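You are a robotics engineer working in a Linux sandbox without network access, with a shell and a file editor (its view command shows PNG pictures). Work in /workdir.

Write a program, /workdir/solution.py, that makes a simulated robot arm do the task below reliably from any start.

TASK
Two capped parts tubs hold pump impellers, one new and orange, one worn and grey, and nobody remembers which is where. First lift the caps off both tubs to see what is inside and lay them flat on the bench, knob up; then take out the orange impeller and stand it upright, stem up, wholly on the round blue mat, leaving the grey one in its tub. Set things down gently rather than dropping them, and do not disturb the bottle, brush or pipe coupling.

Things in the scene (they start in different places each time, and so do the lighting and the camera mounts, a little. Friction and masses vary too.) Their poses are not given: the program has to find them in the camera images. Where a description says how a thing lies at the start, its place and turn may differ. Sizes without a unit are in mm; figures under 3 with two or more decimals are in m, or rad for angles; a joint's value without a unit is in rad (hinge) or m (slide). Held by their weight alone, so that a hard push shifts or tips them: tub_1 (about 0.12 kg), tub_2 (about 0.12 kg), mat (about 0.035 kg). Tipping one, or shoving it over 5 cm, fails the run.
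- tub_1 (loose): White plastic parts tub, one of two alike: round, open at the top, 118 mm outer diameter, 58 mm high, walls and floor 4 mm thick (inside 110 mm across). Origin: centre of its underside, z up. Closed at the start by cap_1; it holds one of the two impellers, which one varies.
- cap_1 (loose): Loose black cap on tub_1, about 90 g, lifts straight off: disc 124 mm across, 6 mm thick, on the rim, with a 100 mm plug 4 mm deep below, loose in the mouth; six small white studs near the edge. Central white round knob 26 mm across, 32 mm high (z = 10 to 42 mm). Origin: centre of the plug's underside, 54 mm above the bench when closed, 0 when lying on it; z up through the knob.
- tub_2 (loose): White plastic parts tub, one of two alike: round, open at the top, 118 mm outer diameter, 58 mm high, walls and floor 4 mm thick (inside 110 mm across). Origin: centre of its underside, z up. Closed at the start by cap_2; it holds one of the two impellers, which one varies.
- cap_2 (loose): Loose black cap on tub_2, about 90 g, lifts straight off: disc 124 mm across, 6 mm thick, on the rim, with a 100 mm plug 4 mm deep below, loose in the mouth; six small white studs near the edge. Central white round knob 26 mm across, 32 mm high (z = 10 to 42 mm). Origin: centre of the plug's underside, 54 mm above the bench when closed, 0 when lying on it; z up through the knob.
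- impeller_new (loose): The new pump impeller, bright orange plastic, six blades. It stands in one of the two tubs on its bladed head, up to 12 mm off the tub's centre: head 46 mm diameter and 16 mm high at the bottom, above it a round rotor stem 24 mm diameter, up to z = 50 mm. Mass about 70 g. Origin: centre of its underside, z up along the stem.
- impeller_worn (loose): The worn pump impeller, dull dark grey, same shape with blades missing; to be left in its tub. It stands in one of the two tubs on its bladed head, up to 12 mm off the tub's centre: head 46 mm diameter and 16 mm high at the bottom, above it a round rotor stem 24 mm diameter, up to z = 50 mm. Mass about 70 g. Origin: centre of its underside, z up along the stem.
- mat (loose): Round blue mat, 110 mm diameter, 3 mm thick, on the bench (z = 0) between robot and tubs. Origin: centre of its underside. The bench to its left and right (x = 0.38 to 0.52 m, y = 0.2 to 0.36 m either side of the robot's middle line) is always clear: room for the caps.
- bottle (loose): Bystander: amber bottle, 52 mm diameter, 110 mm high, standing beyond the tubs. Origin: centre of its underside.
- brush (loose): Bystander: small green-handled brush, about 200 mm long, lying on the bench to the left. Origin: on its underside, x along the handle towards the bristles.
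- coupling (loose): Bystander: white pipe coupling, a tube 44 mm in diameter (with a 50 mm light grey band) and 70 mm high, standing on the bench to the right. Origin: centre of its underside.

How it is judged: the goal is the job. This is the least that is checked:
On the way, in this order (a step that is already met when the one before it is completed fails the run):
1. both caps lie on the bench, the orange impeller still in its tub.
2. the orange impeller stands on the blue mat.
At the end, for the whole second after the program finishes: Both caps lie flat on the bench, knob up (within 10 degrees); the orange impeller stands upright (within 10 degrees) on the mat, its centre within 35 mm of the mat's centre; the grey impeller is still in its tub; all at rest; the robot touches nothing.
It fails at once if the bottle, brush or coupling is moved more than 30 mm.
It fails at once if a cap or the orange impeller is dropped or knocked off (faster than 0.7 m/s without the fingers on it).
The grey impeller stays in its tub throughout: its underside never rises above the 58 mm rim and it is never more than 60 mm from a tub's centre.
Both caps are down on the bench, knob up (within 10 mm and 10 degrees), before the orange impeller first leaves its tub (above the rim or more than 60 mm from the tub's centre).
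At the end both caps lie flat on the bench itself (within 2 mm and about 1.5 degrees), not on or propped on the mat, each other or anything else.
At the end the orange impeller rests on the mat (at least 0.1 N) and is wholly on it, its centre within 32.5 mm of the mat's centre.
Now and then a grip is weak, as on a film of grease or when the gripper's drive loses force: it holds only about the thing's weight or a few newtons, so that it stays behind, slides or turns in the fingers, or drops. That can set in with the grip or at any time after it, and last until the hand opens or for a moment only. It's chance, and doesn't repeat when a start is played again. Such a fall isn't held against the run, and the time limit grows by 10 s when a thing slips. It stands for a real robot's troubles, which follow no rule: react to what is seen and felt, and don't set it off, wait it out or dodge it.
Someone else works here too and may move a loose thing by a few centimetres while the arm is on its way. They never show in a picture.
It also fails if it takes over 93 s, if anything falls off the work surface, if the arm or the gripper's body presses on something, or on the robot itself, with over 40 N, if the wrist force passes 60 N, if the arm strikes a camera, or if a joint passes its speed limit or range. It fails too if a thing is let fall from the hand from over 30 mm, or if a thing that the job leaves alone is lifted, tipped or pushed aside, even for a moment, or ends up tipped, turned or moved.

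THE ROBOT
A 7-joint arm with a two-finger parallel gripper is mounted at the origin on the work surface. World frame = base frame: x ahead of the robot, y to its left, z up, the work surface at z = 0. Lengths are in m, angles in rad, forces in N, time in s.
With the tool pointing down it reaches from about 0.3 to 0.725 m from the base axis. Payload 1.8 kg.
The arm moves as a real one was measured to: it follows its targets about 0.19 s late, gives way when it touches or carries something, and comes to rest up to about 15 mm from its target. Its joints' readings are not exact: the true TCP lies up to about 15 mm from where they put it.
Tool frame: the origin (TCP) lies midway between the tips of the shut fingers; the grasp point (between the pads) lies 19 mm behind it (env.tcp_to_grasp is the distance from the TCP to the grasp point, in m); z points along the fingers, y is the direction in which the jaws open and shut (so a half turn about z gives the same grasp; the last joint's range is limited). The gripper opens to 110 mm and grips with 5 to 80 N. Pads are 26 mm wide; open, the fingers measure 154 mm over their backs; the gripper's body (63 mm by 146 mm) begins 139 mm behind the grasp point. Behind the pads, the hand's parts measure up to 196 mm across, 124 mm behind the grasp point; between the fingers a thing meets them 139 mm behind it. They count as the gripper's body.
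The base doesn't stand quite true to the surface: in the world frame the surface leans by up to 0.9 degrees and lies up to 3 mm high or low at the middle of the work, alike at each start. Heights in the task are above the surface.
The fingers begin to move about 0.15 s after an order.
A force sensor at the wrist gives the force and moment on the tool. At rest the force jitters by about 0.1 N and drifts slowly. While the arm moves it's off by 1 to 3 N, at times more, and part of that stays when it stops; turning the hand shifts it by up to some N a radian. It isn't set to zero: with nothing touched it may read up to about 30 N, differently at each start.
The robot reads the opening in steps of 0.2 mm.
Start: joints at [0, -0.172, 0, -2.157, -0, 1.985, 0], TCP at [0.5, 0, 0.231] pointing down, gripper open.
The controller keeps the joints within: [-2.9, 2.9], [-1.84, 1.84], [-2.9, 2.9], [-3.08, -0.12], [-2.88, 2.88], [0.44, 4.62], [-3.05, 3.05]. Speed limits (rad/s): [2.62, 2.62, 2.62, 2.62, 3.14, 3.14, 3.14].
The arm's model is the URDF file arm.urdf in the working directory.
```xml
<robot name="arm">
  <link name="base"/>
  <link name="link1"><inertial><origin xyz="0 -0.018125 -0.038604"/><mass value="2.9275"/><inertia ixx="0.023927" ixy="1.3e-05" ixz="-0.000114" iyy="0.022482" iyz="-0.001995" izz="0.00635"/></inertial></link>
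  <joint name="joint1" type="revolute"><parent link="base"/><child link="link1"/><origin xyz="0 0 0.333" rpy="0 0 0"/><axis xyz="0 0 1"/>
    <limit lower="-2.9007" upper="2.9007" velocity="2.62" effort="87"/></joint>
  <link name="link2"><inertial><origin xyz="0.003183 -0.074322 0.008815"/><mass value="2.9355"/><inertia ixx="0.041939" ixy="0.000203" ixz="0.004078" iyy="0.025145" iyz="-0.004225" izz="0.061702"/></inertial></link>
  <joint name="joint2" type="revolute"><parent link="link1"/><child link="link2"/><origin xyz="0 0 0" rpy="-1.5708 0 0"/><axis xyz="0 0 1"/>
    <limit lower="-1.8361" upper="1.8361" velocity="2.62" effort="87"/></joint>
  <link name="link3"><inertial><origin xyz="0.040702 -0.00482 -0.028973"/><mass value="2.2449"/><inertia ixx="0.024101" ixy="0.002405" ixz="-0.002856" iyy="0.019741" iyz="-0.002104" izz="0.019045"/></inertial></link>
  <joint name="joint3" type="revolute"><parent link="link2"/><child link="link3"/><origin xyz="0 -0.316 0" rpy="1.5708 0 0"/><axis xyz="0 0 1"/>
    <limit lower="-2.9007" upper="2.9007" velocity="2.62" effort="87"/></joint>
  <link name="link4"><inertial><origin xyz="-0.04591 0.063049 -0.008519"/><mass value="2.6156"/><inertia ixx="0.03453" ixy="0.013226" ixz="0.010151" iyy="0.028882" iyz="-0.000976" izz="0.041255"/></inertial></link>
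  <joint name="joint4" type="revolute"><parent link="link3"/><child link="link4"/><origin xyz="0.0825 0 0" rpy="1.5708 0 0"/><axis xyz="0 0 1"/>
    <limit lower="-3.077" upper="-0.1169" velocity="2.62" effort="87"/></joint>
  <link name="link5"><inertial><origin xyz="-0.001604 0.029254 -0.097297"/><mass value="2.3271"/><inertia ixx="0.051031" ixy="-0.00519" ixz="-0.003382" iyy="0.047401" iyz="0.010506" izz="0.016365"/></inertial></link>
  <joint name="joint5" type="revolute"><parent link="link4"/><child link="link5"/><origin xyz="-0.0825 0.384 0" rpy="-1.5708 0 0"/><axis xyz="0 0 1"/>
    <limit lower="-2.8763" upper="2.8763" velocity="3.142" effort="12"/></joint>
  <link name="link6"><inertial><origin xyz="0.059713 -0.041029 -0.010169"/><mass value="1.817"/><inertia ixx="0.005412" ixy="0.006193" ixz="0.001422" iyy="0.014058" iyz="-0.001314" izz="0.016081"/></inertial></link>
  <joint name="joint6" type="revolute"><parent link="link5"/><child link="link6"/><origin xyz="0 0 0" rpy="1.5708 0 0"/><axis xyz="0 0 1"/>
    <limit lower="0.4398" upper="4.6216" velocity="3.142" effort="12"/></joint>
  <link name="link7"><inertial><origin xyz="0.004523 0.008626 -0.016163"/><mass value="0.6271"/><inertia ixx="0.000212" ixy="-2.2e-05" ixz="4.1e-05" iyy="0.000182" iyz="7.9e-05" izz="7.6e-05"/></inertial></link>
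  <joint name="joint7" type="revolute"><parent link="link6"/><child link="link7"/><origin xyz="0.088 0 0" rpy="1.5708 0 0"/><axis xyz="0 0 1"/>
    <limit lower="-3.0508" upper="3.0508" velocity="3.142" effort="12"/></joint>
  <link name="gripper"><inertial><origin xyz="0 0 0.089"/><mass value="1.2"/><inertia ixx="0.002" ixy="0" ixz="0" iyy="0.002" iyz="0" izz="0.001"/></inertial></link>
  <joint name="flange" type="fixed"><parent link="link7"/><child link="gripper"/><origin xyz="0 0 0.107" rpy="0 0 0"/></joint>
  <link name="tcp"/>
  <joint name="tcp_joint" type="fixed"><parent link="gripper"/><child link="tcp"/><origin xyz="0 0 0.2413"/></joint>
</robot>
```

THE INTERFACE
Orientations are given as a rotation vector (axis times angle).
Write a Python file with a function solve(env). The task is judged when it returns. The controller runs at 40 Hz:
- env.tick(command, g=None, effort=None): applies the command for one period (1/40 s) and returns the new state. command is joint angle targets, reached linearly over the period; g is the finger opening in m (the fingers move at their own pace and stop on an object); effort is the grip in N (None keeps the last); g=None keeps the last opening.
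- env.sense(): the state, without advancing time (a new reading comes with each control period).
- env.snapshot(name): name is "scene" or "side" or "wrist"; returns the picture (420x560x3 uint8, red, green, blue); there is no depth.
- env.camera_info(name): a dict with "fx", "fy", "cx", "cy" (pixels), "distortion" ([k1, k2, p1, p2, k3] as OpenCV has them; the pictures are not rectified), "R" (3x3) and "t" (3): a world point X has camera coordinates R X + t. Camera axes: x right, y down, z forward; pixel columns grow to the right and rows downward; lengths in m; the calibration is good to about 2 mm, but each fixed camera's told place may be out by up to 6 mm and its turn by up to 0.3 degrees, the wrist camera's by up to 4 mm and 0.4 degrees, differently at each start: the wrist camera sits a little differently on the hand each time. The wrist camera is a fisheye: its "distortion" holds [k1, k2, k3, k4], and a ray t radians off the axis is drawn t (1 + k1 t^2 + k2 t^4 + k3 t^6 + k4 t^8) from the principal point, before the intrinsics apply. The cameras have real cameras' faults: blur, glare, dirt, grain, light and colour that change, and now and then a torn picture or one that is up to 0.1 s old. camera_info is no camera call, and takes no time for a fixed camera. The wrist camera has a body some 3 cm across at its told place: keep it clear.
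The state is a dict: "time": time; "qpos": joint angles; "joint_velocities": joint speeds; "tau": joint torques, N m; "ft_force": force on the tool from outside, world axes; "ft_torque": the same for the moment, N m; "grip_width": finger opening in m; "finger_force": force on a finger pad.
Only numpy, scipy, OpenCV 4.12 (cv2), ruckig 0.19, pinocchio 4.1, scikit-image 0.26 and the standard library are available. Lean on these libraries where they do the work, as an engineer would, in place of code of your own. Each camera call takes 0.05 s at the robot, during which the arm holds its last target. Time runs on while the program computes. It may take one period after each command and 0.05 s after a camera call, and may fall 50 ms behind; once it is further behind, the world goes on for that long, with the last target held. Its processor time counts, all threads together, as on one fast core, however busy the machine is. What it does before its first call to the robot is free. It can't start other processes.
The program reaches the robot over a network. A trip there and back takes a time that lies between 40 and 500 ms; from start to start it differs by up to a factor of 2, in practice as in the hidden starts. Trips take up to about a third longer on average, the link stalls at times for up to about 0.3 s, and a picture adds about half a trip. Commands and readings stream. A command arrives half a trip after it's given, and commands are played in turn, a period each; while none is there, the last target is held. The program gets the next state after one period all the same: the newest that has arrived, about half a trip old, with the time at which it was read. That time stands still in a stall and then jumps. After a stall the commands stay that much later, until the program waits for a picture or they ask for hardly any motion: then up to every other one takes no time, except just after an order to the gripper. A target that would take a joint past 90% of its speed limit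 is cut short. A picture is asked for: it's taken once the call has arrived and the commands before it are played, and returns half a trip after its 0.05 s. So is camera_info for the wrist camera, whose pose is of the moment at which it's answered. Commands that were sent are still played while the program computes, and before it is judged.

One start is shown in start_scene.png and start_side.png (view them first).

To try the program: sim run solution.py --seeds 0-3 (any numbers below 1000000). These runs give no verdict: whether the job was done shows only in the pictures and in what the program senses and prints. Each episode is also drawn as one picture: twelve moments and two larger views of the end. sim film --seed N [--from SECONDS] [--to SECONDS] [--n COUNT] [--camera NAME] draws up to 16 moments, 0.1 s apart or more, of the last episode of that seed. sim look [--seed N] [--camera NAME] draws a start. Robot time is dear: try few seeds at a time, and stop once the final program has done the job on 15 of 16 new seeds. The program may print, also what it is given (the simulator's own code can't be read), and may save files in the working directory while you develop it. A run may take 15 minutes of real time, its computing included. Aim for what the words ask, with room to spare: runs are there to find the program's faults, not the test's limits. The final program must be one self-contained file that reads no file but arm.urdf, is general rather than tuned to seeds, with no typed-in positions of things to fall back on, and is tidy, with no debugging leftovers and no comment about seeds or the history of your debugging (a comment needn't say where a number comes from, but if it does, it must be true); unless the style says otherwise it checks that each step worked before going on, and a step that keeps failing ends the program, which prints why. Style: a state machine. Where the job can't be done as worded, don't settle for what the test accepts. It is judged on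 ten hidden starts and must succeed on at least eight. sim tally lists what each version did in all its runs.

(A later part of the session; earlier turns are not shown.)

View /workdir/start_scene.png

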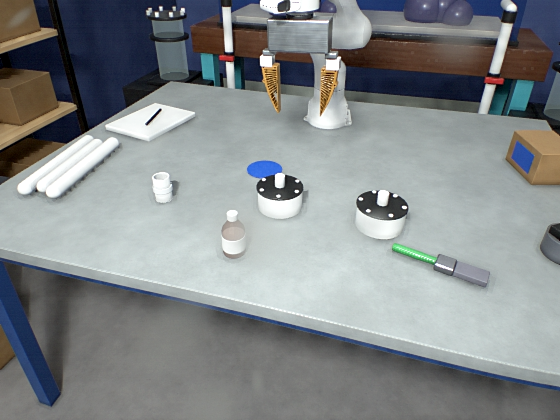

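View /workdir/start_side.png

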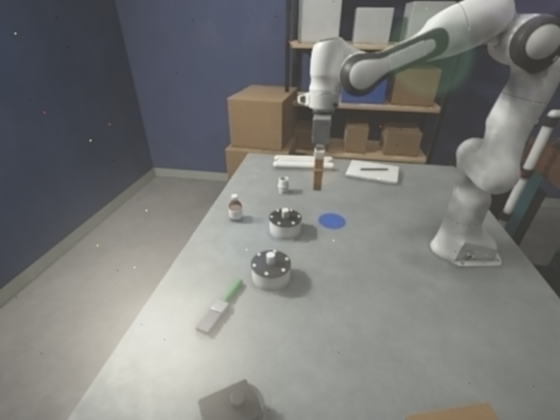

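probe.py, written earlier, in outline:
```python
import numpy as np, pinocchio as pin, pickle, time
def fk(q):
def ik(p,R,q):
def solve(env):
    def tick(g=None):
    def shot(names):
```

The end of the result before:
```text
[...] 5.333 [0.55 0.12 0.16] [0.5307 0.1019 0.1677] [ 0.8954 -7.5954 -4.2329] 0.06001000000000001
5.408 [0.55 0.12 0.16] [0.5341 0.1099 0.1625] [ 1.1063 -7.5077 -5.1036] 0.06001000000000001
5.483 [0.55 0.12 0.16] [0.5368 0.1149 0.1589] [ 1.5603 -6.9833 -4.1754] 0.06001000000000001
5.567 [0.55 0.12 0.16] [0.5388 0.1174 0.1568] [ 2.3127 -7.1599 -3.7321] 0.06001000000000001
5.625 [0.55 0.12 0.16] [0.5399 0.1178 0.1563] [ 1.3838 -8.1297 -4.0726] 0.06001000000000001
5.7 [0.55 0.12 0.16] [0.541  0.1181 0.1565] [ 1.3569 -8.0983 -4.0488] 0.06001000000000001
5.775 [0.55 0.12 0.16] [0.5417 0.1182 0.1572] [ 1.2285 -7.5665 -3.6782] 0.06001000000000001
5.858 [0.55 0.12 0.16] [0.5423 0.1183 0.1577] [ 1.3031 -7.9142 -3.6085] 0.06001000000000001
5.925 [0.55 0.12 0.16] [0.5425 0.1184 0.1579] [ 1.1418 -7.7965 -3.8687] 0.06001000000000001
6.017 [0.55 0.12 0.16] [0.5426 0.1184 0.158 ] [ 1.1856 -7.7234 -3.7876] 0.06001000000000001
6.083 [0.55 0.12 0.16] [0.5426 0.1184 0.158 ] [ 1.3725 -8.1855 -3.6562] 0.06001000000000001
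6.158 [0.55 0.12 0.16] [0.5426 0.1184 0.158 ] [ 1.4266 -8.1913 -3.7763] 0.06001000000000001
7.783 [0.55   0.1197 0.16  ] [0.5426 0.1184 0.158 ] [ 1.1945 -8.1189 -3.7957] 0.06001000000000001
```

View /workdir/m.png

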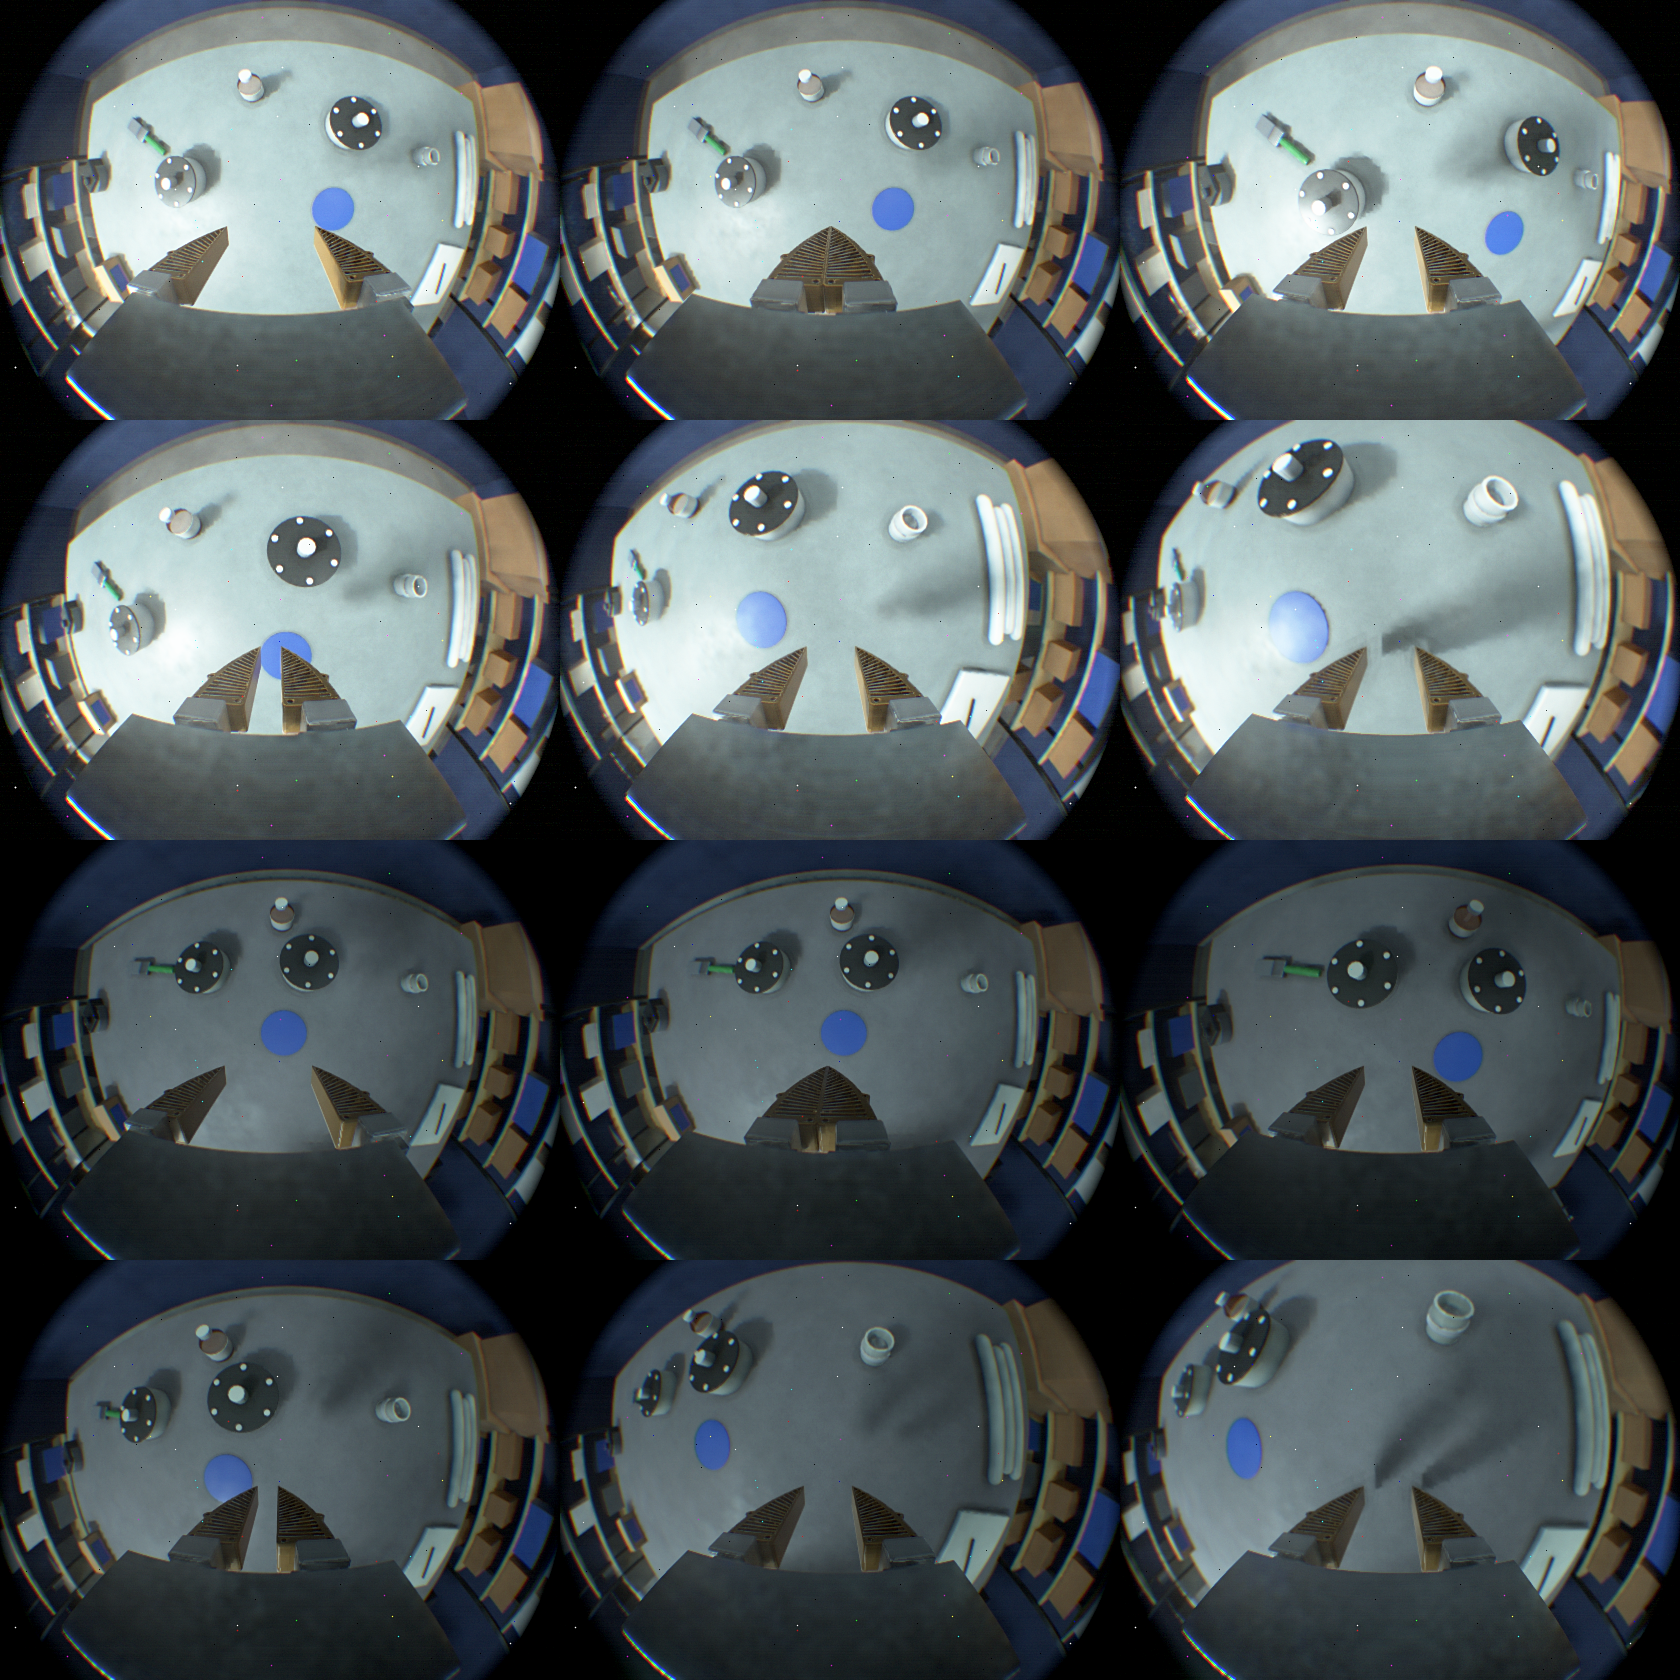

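```bash
cd /workdir; cat > a2.py <<'E'
import pickle,glob,cv2,numpy as np
from probe import fk
np.set_printoptions(precision=4,suppress=True,linewidth=160)
def proj(ci,n,P):
    K=np.array([[ci['fx'],0,ci['cx']],[0,ci['fy'],ci['cy']],[0,0,1]]); r=cv2.Rodrigues(np.array(ci['R']))[0]
    if n=='wrist': return cv2.fisheye.projectPoints(P.reshape(-1,1,3),r,np.array(ci['t']),K,np.array(ci['distortion']))[0].reshape(*P.shape[:-1],2)
    return cv2.projectPoints(P.reshape(-1,1,3),r,np.array(ci['t']),K,np.array(ci['distortion']))[0].reshape(*P.shape[:-1],2)
X,Y=np.meshgrid(np.arange(.85,.3,-.0015),np.arange(.45,-.45,-.0015),indexing='ij')
P=np.dstack([X,Y,X*0+.064])
rows=[]
for f in sorted(glob.glob('d/probe*')):
    log,shots=pickle.load(open(f,'rb'))
    w=[]
    for i in (0,1,2,6,9,12):
        n,im,ci,s,q=shots[i]
        uv=proj(ci,n,P).astype('f4'); w.append(cv2.remap(im,uv,None,cv2.INTER_CUBIC)[...,::-1])
    rows+= [np.hstack(w[:3]),np.hstack(w[3:])]
    for n,im,ci,s,q in shots[::3]: print(q, s['qpos']-q)
cv2.imwrite('m.png',np.vstack(rows))
for q,s in log[130:240:4]: print(round(s['time'],3),q,s['qpos'])
E
python3 a2.py
```

View /workdir/m.png

```text
[ 0.    -0.172  0.    -2.157  0.     1.985  0.   ] [ 0.      0.0002 -0.0001 -0.      0.      0.0001  0.    ]
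[-0.     -0.1717 -0.     -2.157  -0.      1.9853 -0.    ] [ 0.     -0.0001 -0.0001 -0.      0.     -0.0002  0.    ]
[ 0.1023  0.0745  0.1147 -2.0558 -0.01    2.1298  0.222 ] [-0.0009 -0.0117 -0.0031 -0.0182  0.01   -0.0023 -0.02  ]
[-0.1259  0.0743 -0.0907 -2.0558  0.0079  2.1298 -0.2205] [ 0.0004 -0.0115 -0.0013 -0.0179 -0.0079 -0.0023  0.0192]
[-0.3024  0.031  -0.2552 -2.223   0.0101  2.253  -0.5639] [ 0.0013  0.022  -0.0009  0.0219 -0.0101 -0.019   0.0213]
[-0.311   0.1907 -0.2441 -2.2874  0.0738  2.4713 -0.6088] [ 0.0099  0.0024 -0.0099  0.0022 -0.0251 -0.0147  0.0291]
[ 0.    -0.172  0.    -2.157  0.     1.985  0.   ] [ 0.      0.0002 -0.0001 -0.0001 -0.      0.0001 -0.    ]
[-0.     -0.1717 -0.     -2.157  -0.      1.9853 -0.    ] [ 0.     -0.0001 -0.0001 -0.     -0.     -0.0002  0.    ]
[ 0.1023  0.0745  0.1147 -2.0558 -0.01    2.1298  0.222 ] [-0.0009 -0.0117 -0.0031 -0.0182  0.0101 -0.0023 -0.02  ]
[-0.1259  0.0743 -0.0907 -2.0558  0.0079  2.1298 -0.2205] [ 0.0004 -0.0115 -0.0012 -0.0179 -0.0079 -0.0023  0.0192]
[-0.3024  0.031  -0.2552 -2.223   0.0101  2.253  -0.5639] [ 0.0011  0.0217 -0.001   0.0217 -0.0101 -0.0191  0.0212]
[-0.311   0.1907 -0.2441 -2.2874  0.0738  2.4713 -0.6088] [ 0.0097  0.0027 -0.0098  0.002  -0.0251 -0.0142  0.0291]
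6.133 [ 0.1023  0.0745  0.1147 -2.0558 -0.01    2.1298  0.222 ] [ 0.1013  0.0628  0.1116 -2.0741  0.      2.1275  0.202 ]
7.783 [ 0.102   0.0743  0.1145 -2.056  -0.01    2.1299  0.2214] [ 0.1013  0.0628  0.1116 -2.0741  0.      2.1275  0.202 ]
7.925 [ 0.0992  0.0725  0.1121 -2.0583 -0.0096  2.1304  0.2161] [ 0.1013  0.0628  0.1116 -2.0741  0.      2.1275  0.202 ]
8.025 [ 0.0917  0.0679  0.1057 -2.0641 -0.0085  2.1317  0.2016] [ 0.1013  0.0628  0.1116 -2.0741 -0.      2.1275  0.202 ]
8.125 [ 0.0784  0.0606  0.0943 -2.0734 -0.0067  2.1337  0.1761] [ 0.1013  0.0628  0.1116 -2.0741 -0.      2.1275  0.202 ]
8.158 [ 0.0596  0.0518  0.0776 -2.0845 -0.0048  2.1361  0.1396] [ 0.1013  0.0628  0.1116 -2.0741 -0.      2.1275  0.202 ]
8.317 [ 0.036   0.0436  0.0564 -2.0947 -0.0029  2.1382  0.0939] [ 0.1013  0.0628  0.111  -2.0741 -0.      2.1275  0.202 ]
8.4 [ 0.0092  0.0381  0.0317 -2.1015 -0.0014  2.1396  0.0416] [ 0.0998  0.0628  0.1083 -2.0741  0.      2.1275  0.202 ]
8.525 [-0.0191  0.037   0.0055 -2.103  -0.0002  2.1399 -0.0135] [ 0.0907  0.0628  0.0987 -2.0741  0.      2.1275  0.1966]
8.608 [-0.0468  0.0404 -0.0202 -2.0987  0.001   2.139  -0.0675] [ 0.0796  0.0628  0.0884 -2.0741 -0.      2.1275  0.1799]
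8.708 [-0.0722  0.0474 -0.0434 -2.0899  0.0024  2.1372 -0.1168] [ 0.0625  0.0628  0.0734 -2.0742  0.      2.1275  0.1517]
8.825 [-0.0934  0.0561 -0.0625 -2.0789  0.0041  2.1349 -0.1581] [ 0.038   0.0628  0.0507 -2.0756  0.      2.1275  0.106 ]
8.892 [-0.1095  0.0644 -0.0766 -2.0684  0.0058  2.1326 -0.189 ] [ 0.0209  0.0628  0.0349 -2.0768  0.      2.1275  0.0737]
9.008 [-0.1197  0.0705 -0.0855 -2.0607  0.0071  2.1309 -0.2088] [-0.0129  0.0628  0.0039 -2.0778 -0.      2.1275  0.0107]
9.108 [-0.1247  0.0736 -0.0897 -2.0568  0.0078  2.1301 -0.2182] [-0.0431  0.0628 -0.0228 -2.0778  0.      2.1275 -0.0446]
9.217 [-0.1258  0.0743 -0.0906 -2.0558  0.0079  2.1298 -0.2204] [-0.0731  0.0628 -0.0486 -2.0778  0.      2.1275 -0.0992]
9.317 [-0.1259  0.0743 -0.0907 -2.0558  0.0079  2.1298 -0.2205] [-0.0956  0.0628 -0.0675 -2.0777 -0.      2.1275 -0.1406]
9.425 [-0.1259  0.0743 -0.0907 -2.0558  0.0079  2.1298 -0.2205] [-0.1129  0.0628 -0.0817 -2.0772  0.      2.1275 -0.173 ]
9.517 [-0.1259  0.0743 -0.0907 -2.0558  0.0079  2.1298 -0.2205] [-0.1215  0.0628 -0.0886 -2.0759  0.      2.1275 -0.1898]
9.617 [-0.1259  0.0743 -0.0907 -2.0558  0.0079  2.1298 -0.2205] [-0.1252  0.0628 -0.0917 -2.0745  0.      2.1275 -0.1984]
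9.717 [-0.1259  0.0743 -0.0907 -2.0558  0.0079  2.1298 -0.2205] [-0.1254  0.0628 -0.0919 -2.0738 -0.      2.1275 -0.2003]
9.825 [-0.1259  0.0743 -0.0907 -2.0558  0.0079  2.1298 -0.2205] [-0.1254  0.0628 -0.0919 -2.0737 -0.      2.1275 -0.2009]
9.9 [-0.1259  0.0743 -0.0907 -2.0558  0.0079  2.1298 -0.2205] [-0.1254  0.0628 -0.0919 -2.0737  0.      2.1275 -0.201 ]
10.0 [-0.1259  0.0743 -0.0907 -2.0558  0.0079  2.1298 -0.2205] [-0.1254  0.0628 -0.0919 -2.0737 -0.      2.1275 -0.2012]
10.125 [-0.1259  0.0743 -0.0907 -2.0558  0.0079  2.1298 -0.2205] [-0.1254  0.0628 -0.0919 -2.0737  0.      2.1275 -0.2012]
10.225 [-0.1259  0.0743 -0.0907 -2.0558  0.0079  2.1298 -0.2205] [-0.1254  0.0628 -0.0919 -2.0737 -0.      2.1275 -0.2012]
11.858 [-0.126   0.0742 -0.0908 -2.0562  0.0079  2.13   -0.2208] [-0.1254  0.0628 -0.0919 -2.0737  0.      2.1275 -0.2012]
11.942 [-0.1281  0.0725 -0.0926 -2.0596  0.0079  2.1318 -0.2246] [-0.1254  0.0628 -0.0919 -2.0737  0.      2.1275 -0.2012]
```

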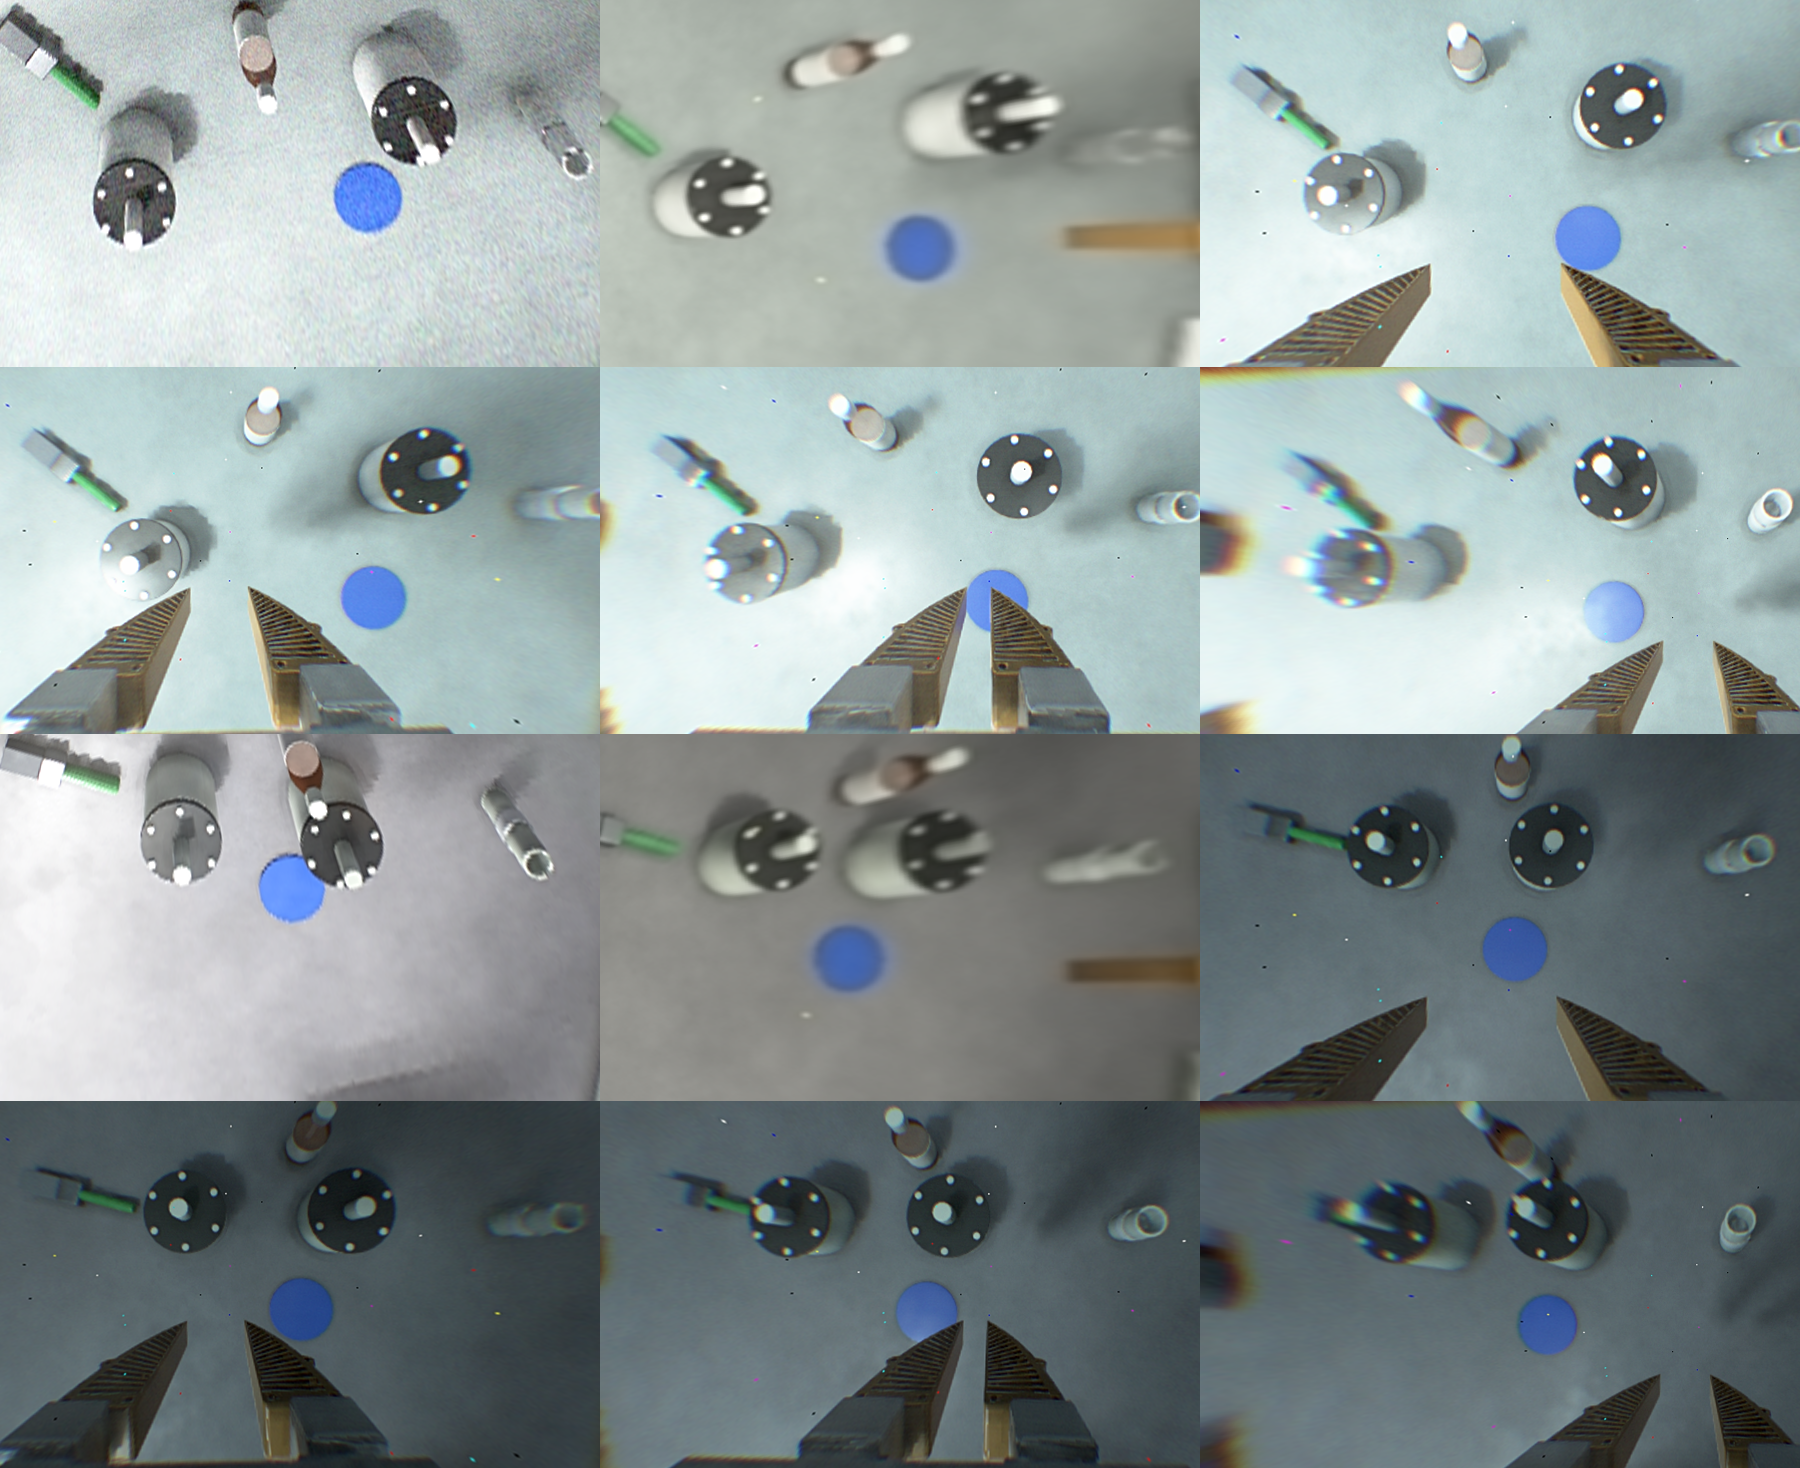

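```bash
cd /workdir; cat > a3.py <<'E'
import pickle,glob,cv2,numpy as np, pinocchio as pin
from probe import *
np.set_printoptions(precision=3,suppress=True,linewidth=160)
f=sorted(glob.glob('d/probe*'))[0]
log,shots=pickle.load(open(f,'rb'))
for n,im,ci,s,q in shots[::3]:
    J=pin.computeFrameJacobian(model,data,s['qpos'],model.getFrameId('gripper'),pin.LOCAL_WORLD_ALIGNED)
    print('tau-g',s['tau']-pin.computeGeneralizedGravity(model,data,s['qpos']))
    for kx in (400,750):
        K=J.T@np.diag([kx]*3+[15]*3)@J+np.diag([40,30,50,25,35,25,10])
        print('   ',kx,K@(q-s['qpos']))
for q,s in log[130:440:6]: print(round(s['time'],3),s['joint_velocities'],s['tau']-pin.computeGeneralizedGravity(model,data,s['qpos']))
E
python3 a3.py
```

```bash
cd /workdir; mkdir -p looks; for s in $(seq 4 27); do p=$(sim look --seed $s --camera wrist | awk '{print $2}'); cp $p looks/w$s.png; done; python3 -c "
import cv2,numpy as np
im=[cv2.imread(f'looks/w{i}.png')[20:270,90:490] for i in range(4,28)]
cv2.imwrite('m.png',np.vstack([np.hstack(im[i*4:i*4+4]) for i in range(6)]))"; sim tally
```

View /workdir/m.png

```text
tau-g [ 0.35   0.07   0.389  0.012  0.071 -0.03   0.031]
    400 [ 0.006 -0.029  0.009  0.02  -0.     0.001 -0.001]
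    750 [ 0.011 -0.048  0.014  0.034  0.001  0.003 -0.001]
tau-g [ 0.362  0.099  0.388 -0.016  0.046 -0.036  0.029]
    400 [ 0.006  0.008  0.009  0.001 -0.     0.009 -0.001]
    750 [ 0.01   0.015  0.013  0.     0.     0.01  -0.001]
tau-g [ 0.646  0.04   0.751  1.483 -0.282  0.472  0.39 ]
    400 [ 0.246 -0.102  0.358  1.49  -0.327  0.497  0.36 ]
    750 [ 0.569 -0.374  0.68   2.278 -0.301  0.765  0.36 ]
tau-g [ 0.889 -0.052  0.951  1.413  0.287  0.436 -0.41 ]
    400 [ 0.431 -0.077  0.51   1.455  0.241  0.488 -0.431]
    750 [ 0.613 -0.328  0.689  2.222  0.255  0.749 -0.431]
tau-g [ 0.561 -1.776  0.633 -0.345  0.383  0.609 -0.402]
    400 [ 0.134 -1.736  0.227 -0.216  0.376  0.664 -0.432]
    750 [ 0.106 -2.4    0.19  -0.166  0.374  0.587 -0.432]
tau-g [ 0.207 -0.665  1.094  0.363  0.936  0.605 -0.393]
    400 [-0.254 -0.658  0.66   0.515  0.944  0.666 -0.432]
    750 [-0.254 -0.924  0.646  0.816  0.944  0.742 -0.432]
5.083 [-0.001 -0.     0.001  0.     0.     0.002 -0.   ] [ 0.649  0.029  0.755  1.478 -0.286  0.466  0.398]
6.225 [-0.002 -0.    -0.     0.    -0.001 -0.001 -0.001] [ 0.656  0.04   0.744  1.477 -0.292  0.465  0.397]
6.367 [-0.001  0.001  0.002  0.    -0.    -0.001  0.003] [ 0.634  0.036  0.727  1.466 -0.295  0.452  0.382]
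6.525 [ 0.001  0.001 -0.008  0.001 -0.001  0.001  0.   ] [-0.568 -0.075 -0.421  1.292 -0.338  0.452  0.302]
6.667 [-0.05   0.002 -0.059  0.     0.     0.    -0.001] [-1.995 -0.411 -1.709  0.729 -0.526  0.404 -0.291]
6.817 [-0.153  0.001 -0.144  0.002  0.001 -0.001 -0.245] [-2.68  -0.941 -2.349 -0.106 -0.54   0.298 -0.452]
6.958 [-0.247  0.    -0.225 -0.009 -0.001 -0.001 -0.445] [-2.099 -1.542 -1.806 -0.465 -0.428  0.284 -0.421]
7.117 [-0.301 -0.    -0.269 -0.011  0.001  0.    -0.552] [-0.793 -1.954 -0.596 -0.24  -0.269  0.352 -0.391]
7.267 [-0.296  0.001 -0.26   0.     0.001 -0.002 -0.545] [ 0.411 -1.595  0.548  0.119 -0.092  0.372 -0.403]
7.4 [-0.25   0.    -0.216 -0.002  0.002  0.001 -0.461] [ 1.281 -1.144  1.357  0.845  0.077  0.468 -0.366]
7.567 [-0.157  0.001 -0.128  0.005 -0.002 -0.001 -0.293] [ 1.874 -0.599  1.912  1.546  0.252  0.527 -0.351]
7.717 [-0.062 -0.    -0.049  0.014 -0.001  0.001 -0.126] [ 1.719 -0.115  1.745  1.424  0.322  0.459 -0.377]
7.858 [ 0.004  0.002  0.005  0.007  0.     0.    -0.015] [ 0.9   -0.002  0.952  1.334  0.299  0.433 -0.376]
8.025 [-0.     0.001 -0.002 -0.001 -0.001  0.    -0.002] [ 0.895 -0.052  0.961  1.409  0.29   0.442 -0.398]
8.175 [-0.001  0.002 -0.002  0.001  0.001 -0.001 -0.002] [ 0.889 -0.065  0.948  1.413  0.28   0.441 -0.391]
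8.308 [ 0.001  0.001  0.002 -0.001  0.001 -0.001 -0.   ] [ 0.89  -0.057  0.953  1.409  0.273  0.437 -0.387]
8.475 [ 0.001  0.     0.002  0.    -0.001  0.001  0.   ] [ 0.891 -0.072  0.952  1.4    0.279  0.443 -0.397]
9.617 [0.    0.001 0.    0.    0.001 0.    0.   ] [ 0.898 -0.064  0.959  1.406  0.277  0.447 -0.409]
9.742 [-0.001 -0.001 -0.001 -0.     0.     0.001  0.   ] [ 0.891 -0.064  0.97   1.398  0.283  0.423 -0.398]
9.917 [ 0.001 -0.002 -0.001 -0.001  0.    -0.    -0.001] [ 0.792 -0.048  0.859  1.361  0.274  0.428 -0.403]
10.042 [ 0.001 -0.002 -0.001  0.001 -0.    -0.    -0.016] [-0.255 -0.006 -0.154  0.9    0.236  0.434 -0.41 ]
10.208 [-0.048 -0.001 -0.06  -0.008  0.001  0.001 -0.113] [-1.981  0.238 -1.707 -0.7    0.121  0.444 -0.425]
10.358 [-0.139  0.001 -0.131 -0.098  0.     0.072 -0.26 ] [-2.096 -0.512 -1.823 -1.093  0.09   0.542 -0.418]
10.517 [-0.207 -0.001 -0.194 -0.175 -0.001  0.142 -0.383] [-1.343 -1.808 -1.136 -0.718  0.065  0.552 -0.414]
10.65 [-0.233 -0.022 -0.215 -0.196  0.     0.153 -0.434] [-0.582 -2.256 -0.381 -0.363  0.093  0.585 -0.391]
10.808 [-0.227 -0.028 -0.205 -0.171  0.     0.138 -0.422] [ 0.344 -2.068  0.438 -0.193  0.161  0.603 -0.372]
10.942 [-0.187 -0.016 -0.167 -0.122  0.001  0.11  -0.352] [ 0.949 -1.888  1.032 -0.179  0.264  0.599 -0.375]
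11.108 [-0.112 -0.002 -0.097 -0.064  0.001  0.066 -0.214] [ 1.335 -1.874  1.369 -0.113  0.353  0.625 -0.36 ]
11.258 [-0.032 -0.    -0.031 -0.026 -0.     0.028 -0.081] [ 1.099 -1.833  1.171 -0.156  0.404  0.612 -0.373]
11.4 [-0.002 -0.001  0.001 -0.001  0.     0.006 -0.01 ] [ 0.56  -1.793  0.623 -0.303  0.384  0.602 -0.392]
11.567 [ 0.     0.     0.     0.    -0.001  0.002 -0.003] [ 0.561 -1.774  0.636 -0.336  0.405  0.59  -0.399]
11.708 [ 0.001  0.     0.002 -0.     0.001  0.001 -0.001] [ 0.561 -1.763  0.632 -0.335  0.39   0.597 -0.396]
11.85 [-0.001 -0.001 -0.     0.001  0.001 -0.     0.001] [ 0.564 -1.785  0.635 -0.351  0.385  0.599 -0.397]
11.992 [-0.001 -0.002 -0.     0.001  0.001 -0.002  0.001] [ 0.571 -1.765  0.629 -0.342  0.395  0.594 -0.402]
13.058 [-0.    -0.001  0.001  0.001  0.001 -0.001  0.002] [ 0.567 -1.774  0.647 -0.341  0.404  0.604 -0.4  ]
13.208 [ 0.002  0.001 -0.    -0.001  0.     0.002 -0.002] [ 0.564 -1.759  0.611 -0.326  0.396  0.598 -0.378]
13.367 [-0.     0.     0.001 -0.016 -0.002  0.031 -0.003] [ 0.547 -1.031  0.616 -0.797  0.454  0.571 -0.396]
13.5 [ 0.001 -0.     0.    -0.104 -0.001  0.14  -0.01 ] [ 0.529  1.023  0.67  -1.405  0.681  0.522 -0.401]
13.667 [ 0.     0.118 -0.001 -0.177  0.044  0.316 -0.039] [ 0.501  2.714  0.793 -1.638  1.018  0.479 -0.413]
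13.783 [ 0.001  0.229 -0.002 -0.157  0.085  0.364 -0.062] [ 0.43   1.493  0.908 -0.804  0.99   0.576 -0.402]
13.967 [-0.001  0.293  0.002 -0.086  0.107  0.342 -0.078] [ 0.407 -0.158  1.226 -0.051  0.938  0.63  -0.394]
14.125 [ 0.001  0.207  0.01  -0.013  0.063  0.186 -0.039] [ 0.266 -1.634  1.111  0.607  0.923  0.699 -0.401]
14.267 [ 0.     0.061  0.003 -0.     0.017  0.055 -0.008] [ 0.222 -1.432  1.056  0.685  0.922  0.689 -0.412]
14.408 [ 0.     0.002 -0.     0.001  0.003  0.015 -0.002] [ 0.204 -0.629  1.091  0.32   0.943  0.56  -0.398]
14.558 [-0.001 -0.    -0.    -0.    -0.     0.002 -0.   ] [ 0.209 -0.663  1.094  0.353  0.933  0.617 -0.406]
14.717 [ 0.001 -0.001 -0.002 -0.    -0.002  0.001 -0.001] [ 0.212 -0.646  1.087  0.361  0.921  0.61  -0.394]
14.867 [ 0.    -0.    -0.003  0.001  0.     0.001 -0.   ] [ 0.205 -0.642  1.093  0.358  0.935  0.593 -0.385]
```

```text
version 1, probe.py: 2 runs, on seeds 0-1; peak wrist force 1 N, highest fall 0 mm, largest shift of a thing to be left alone 0 mm
The program as it stands hasn't run.
```

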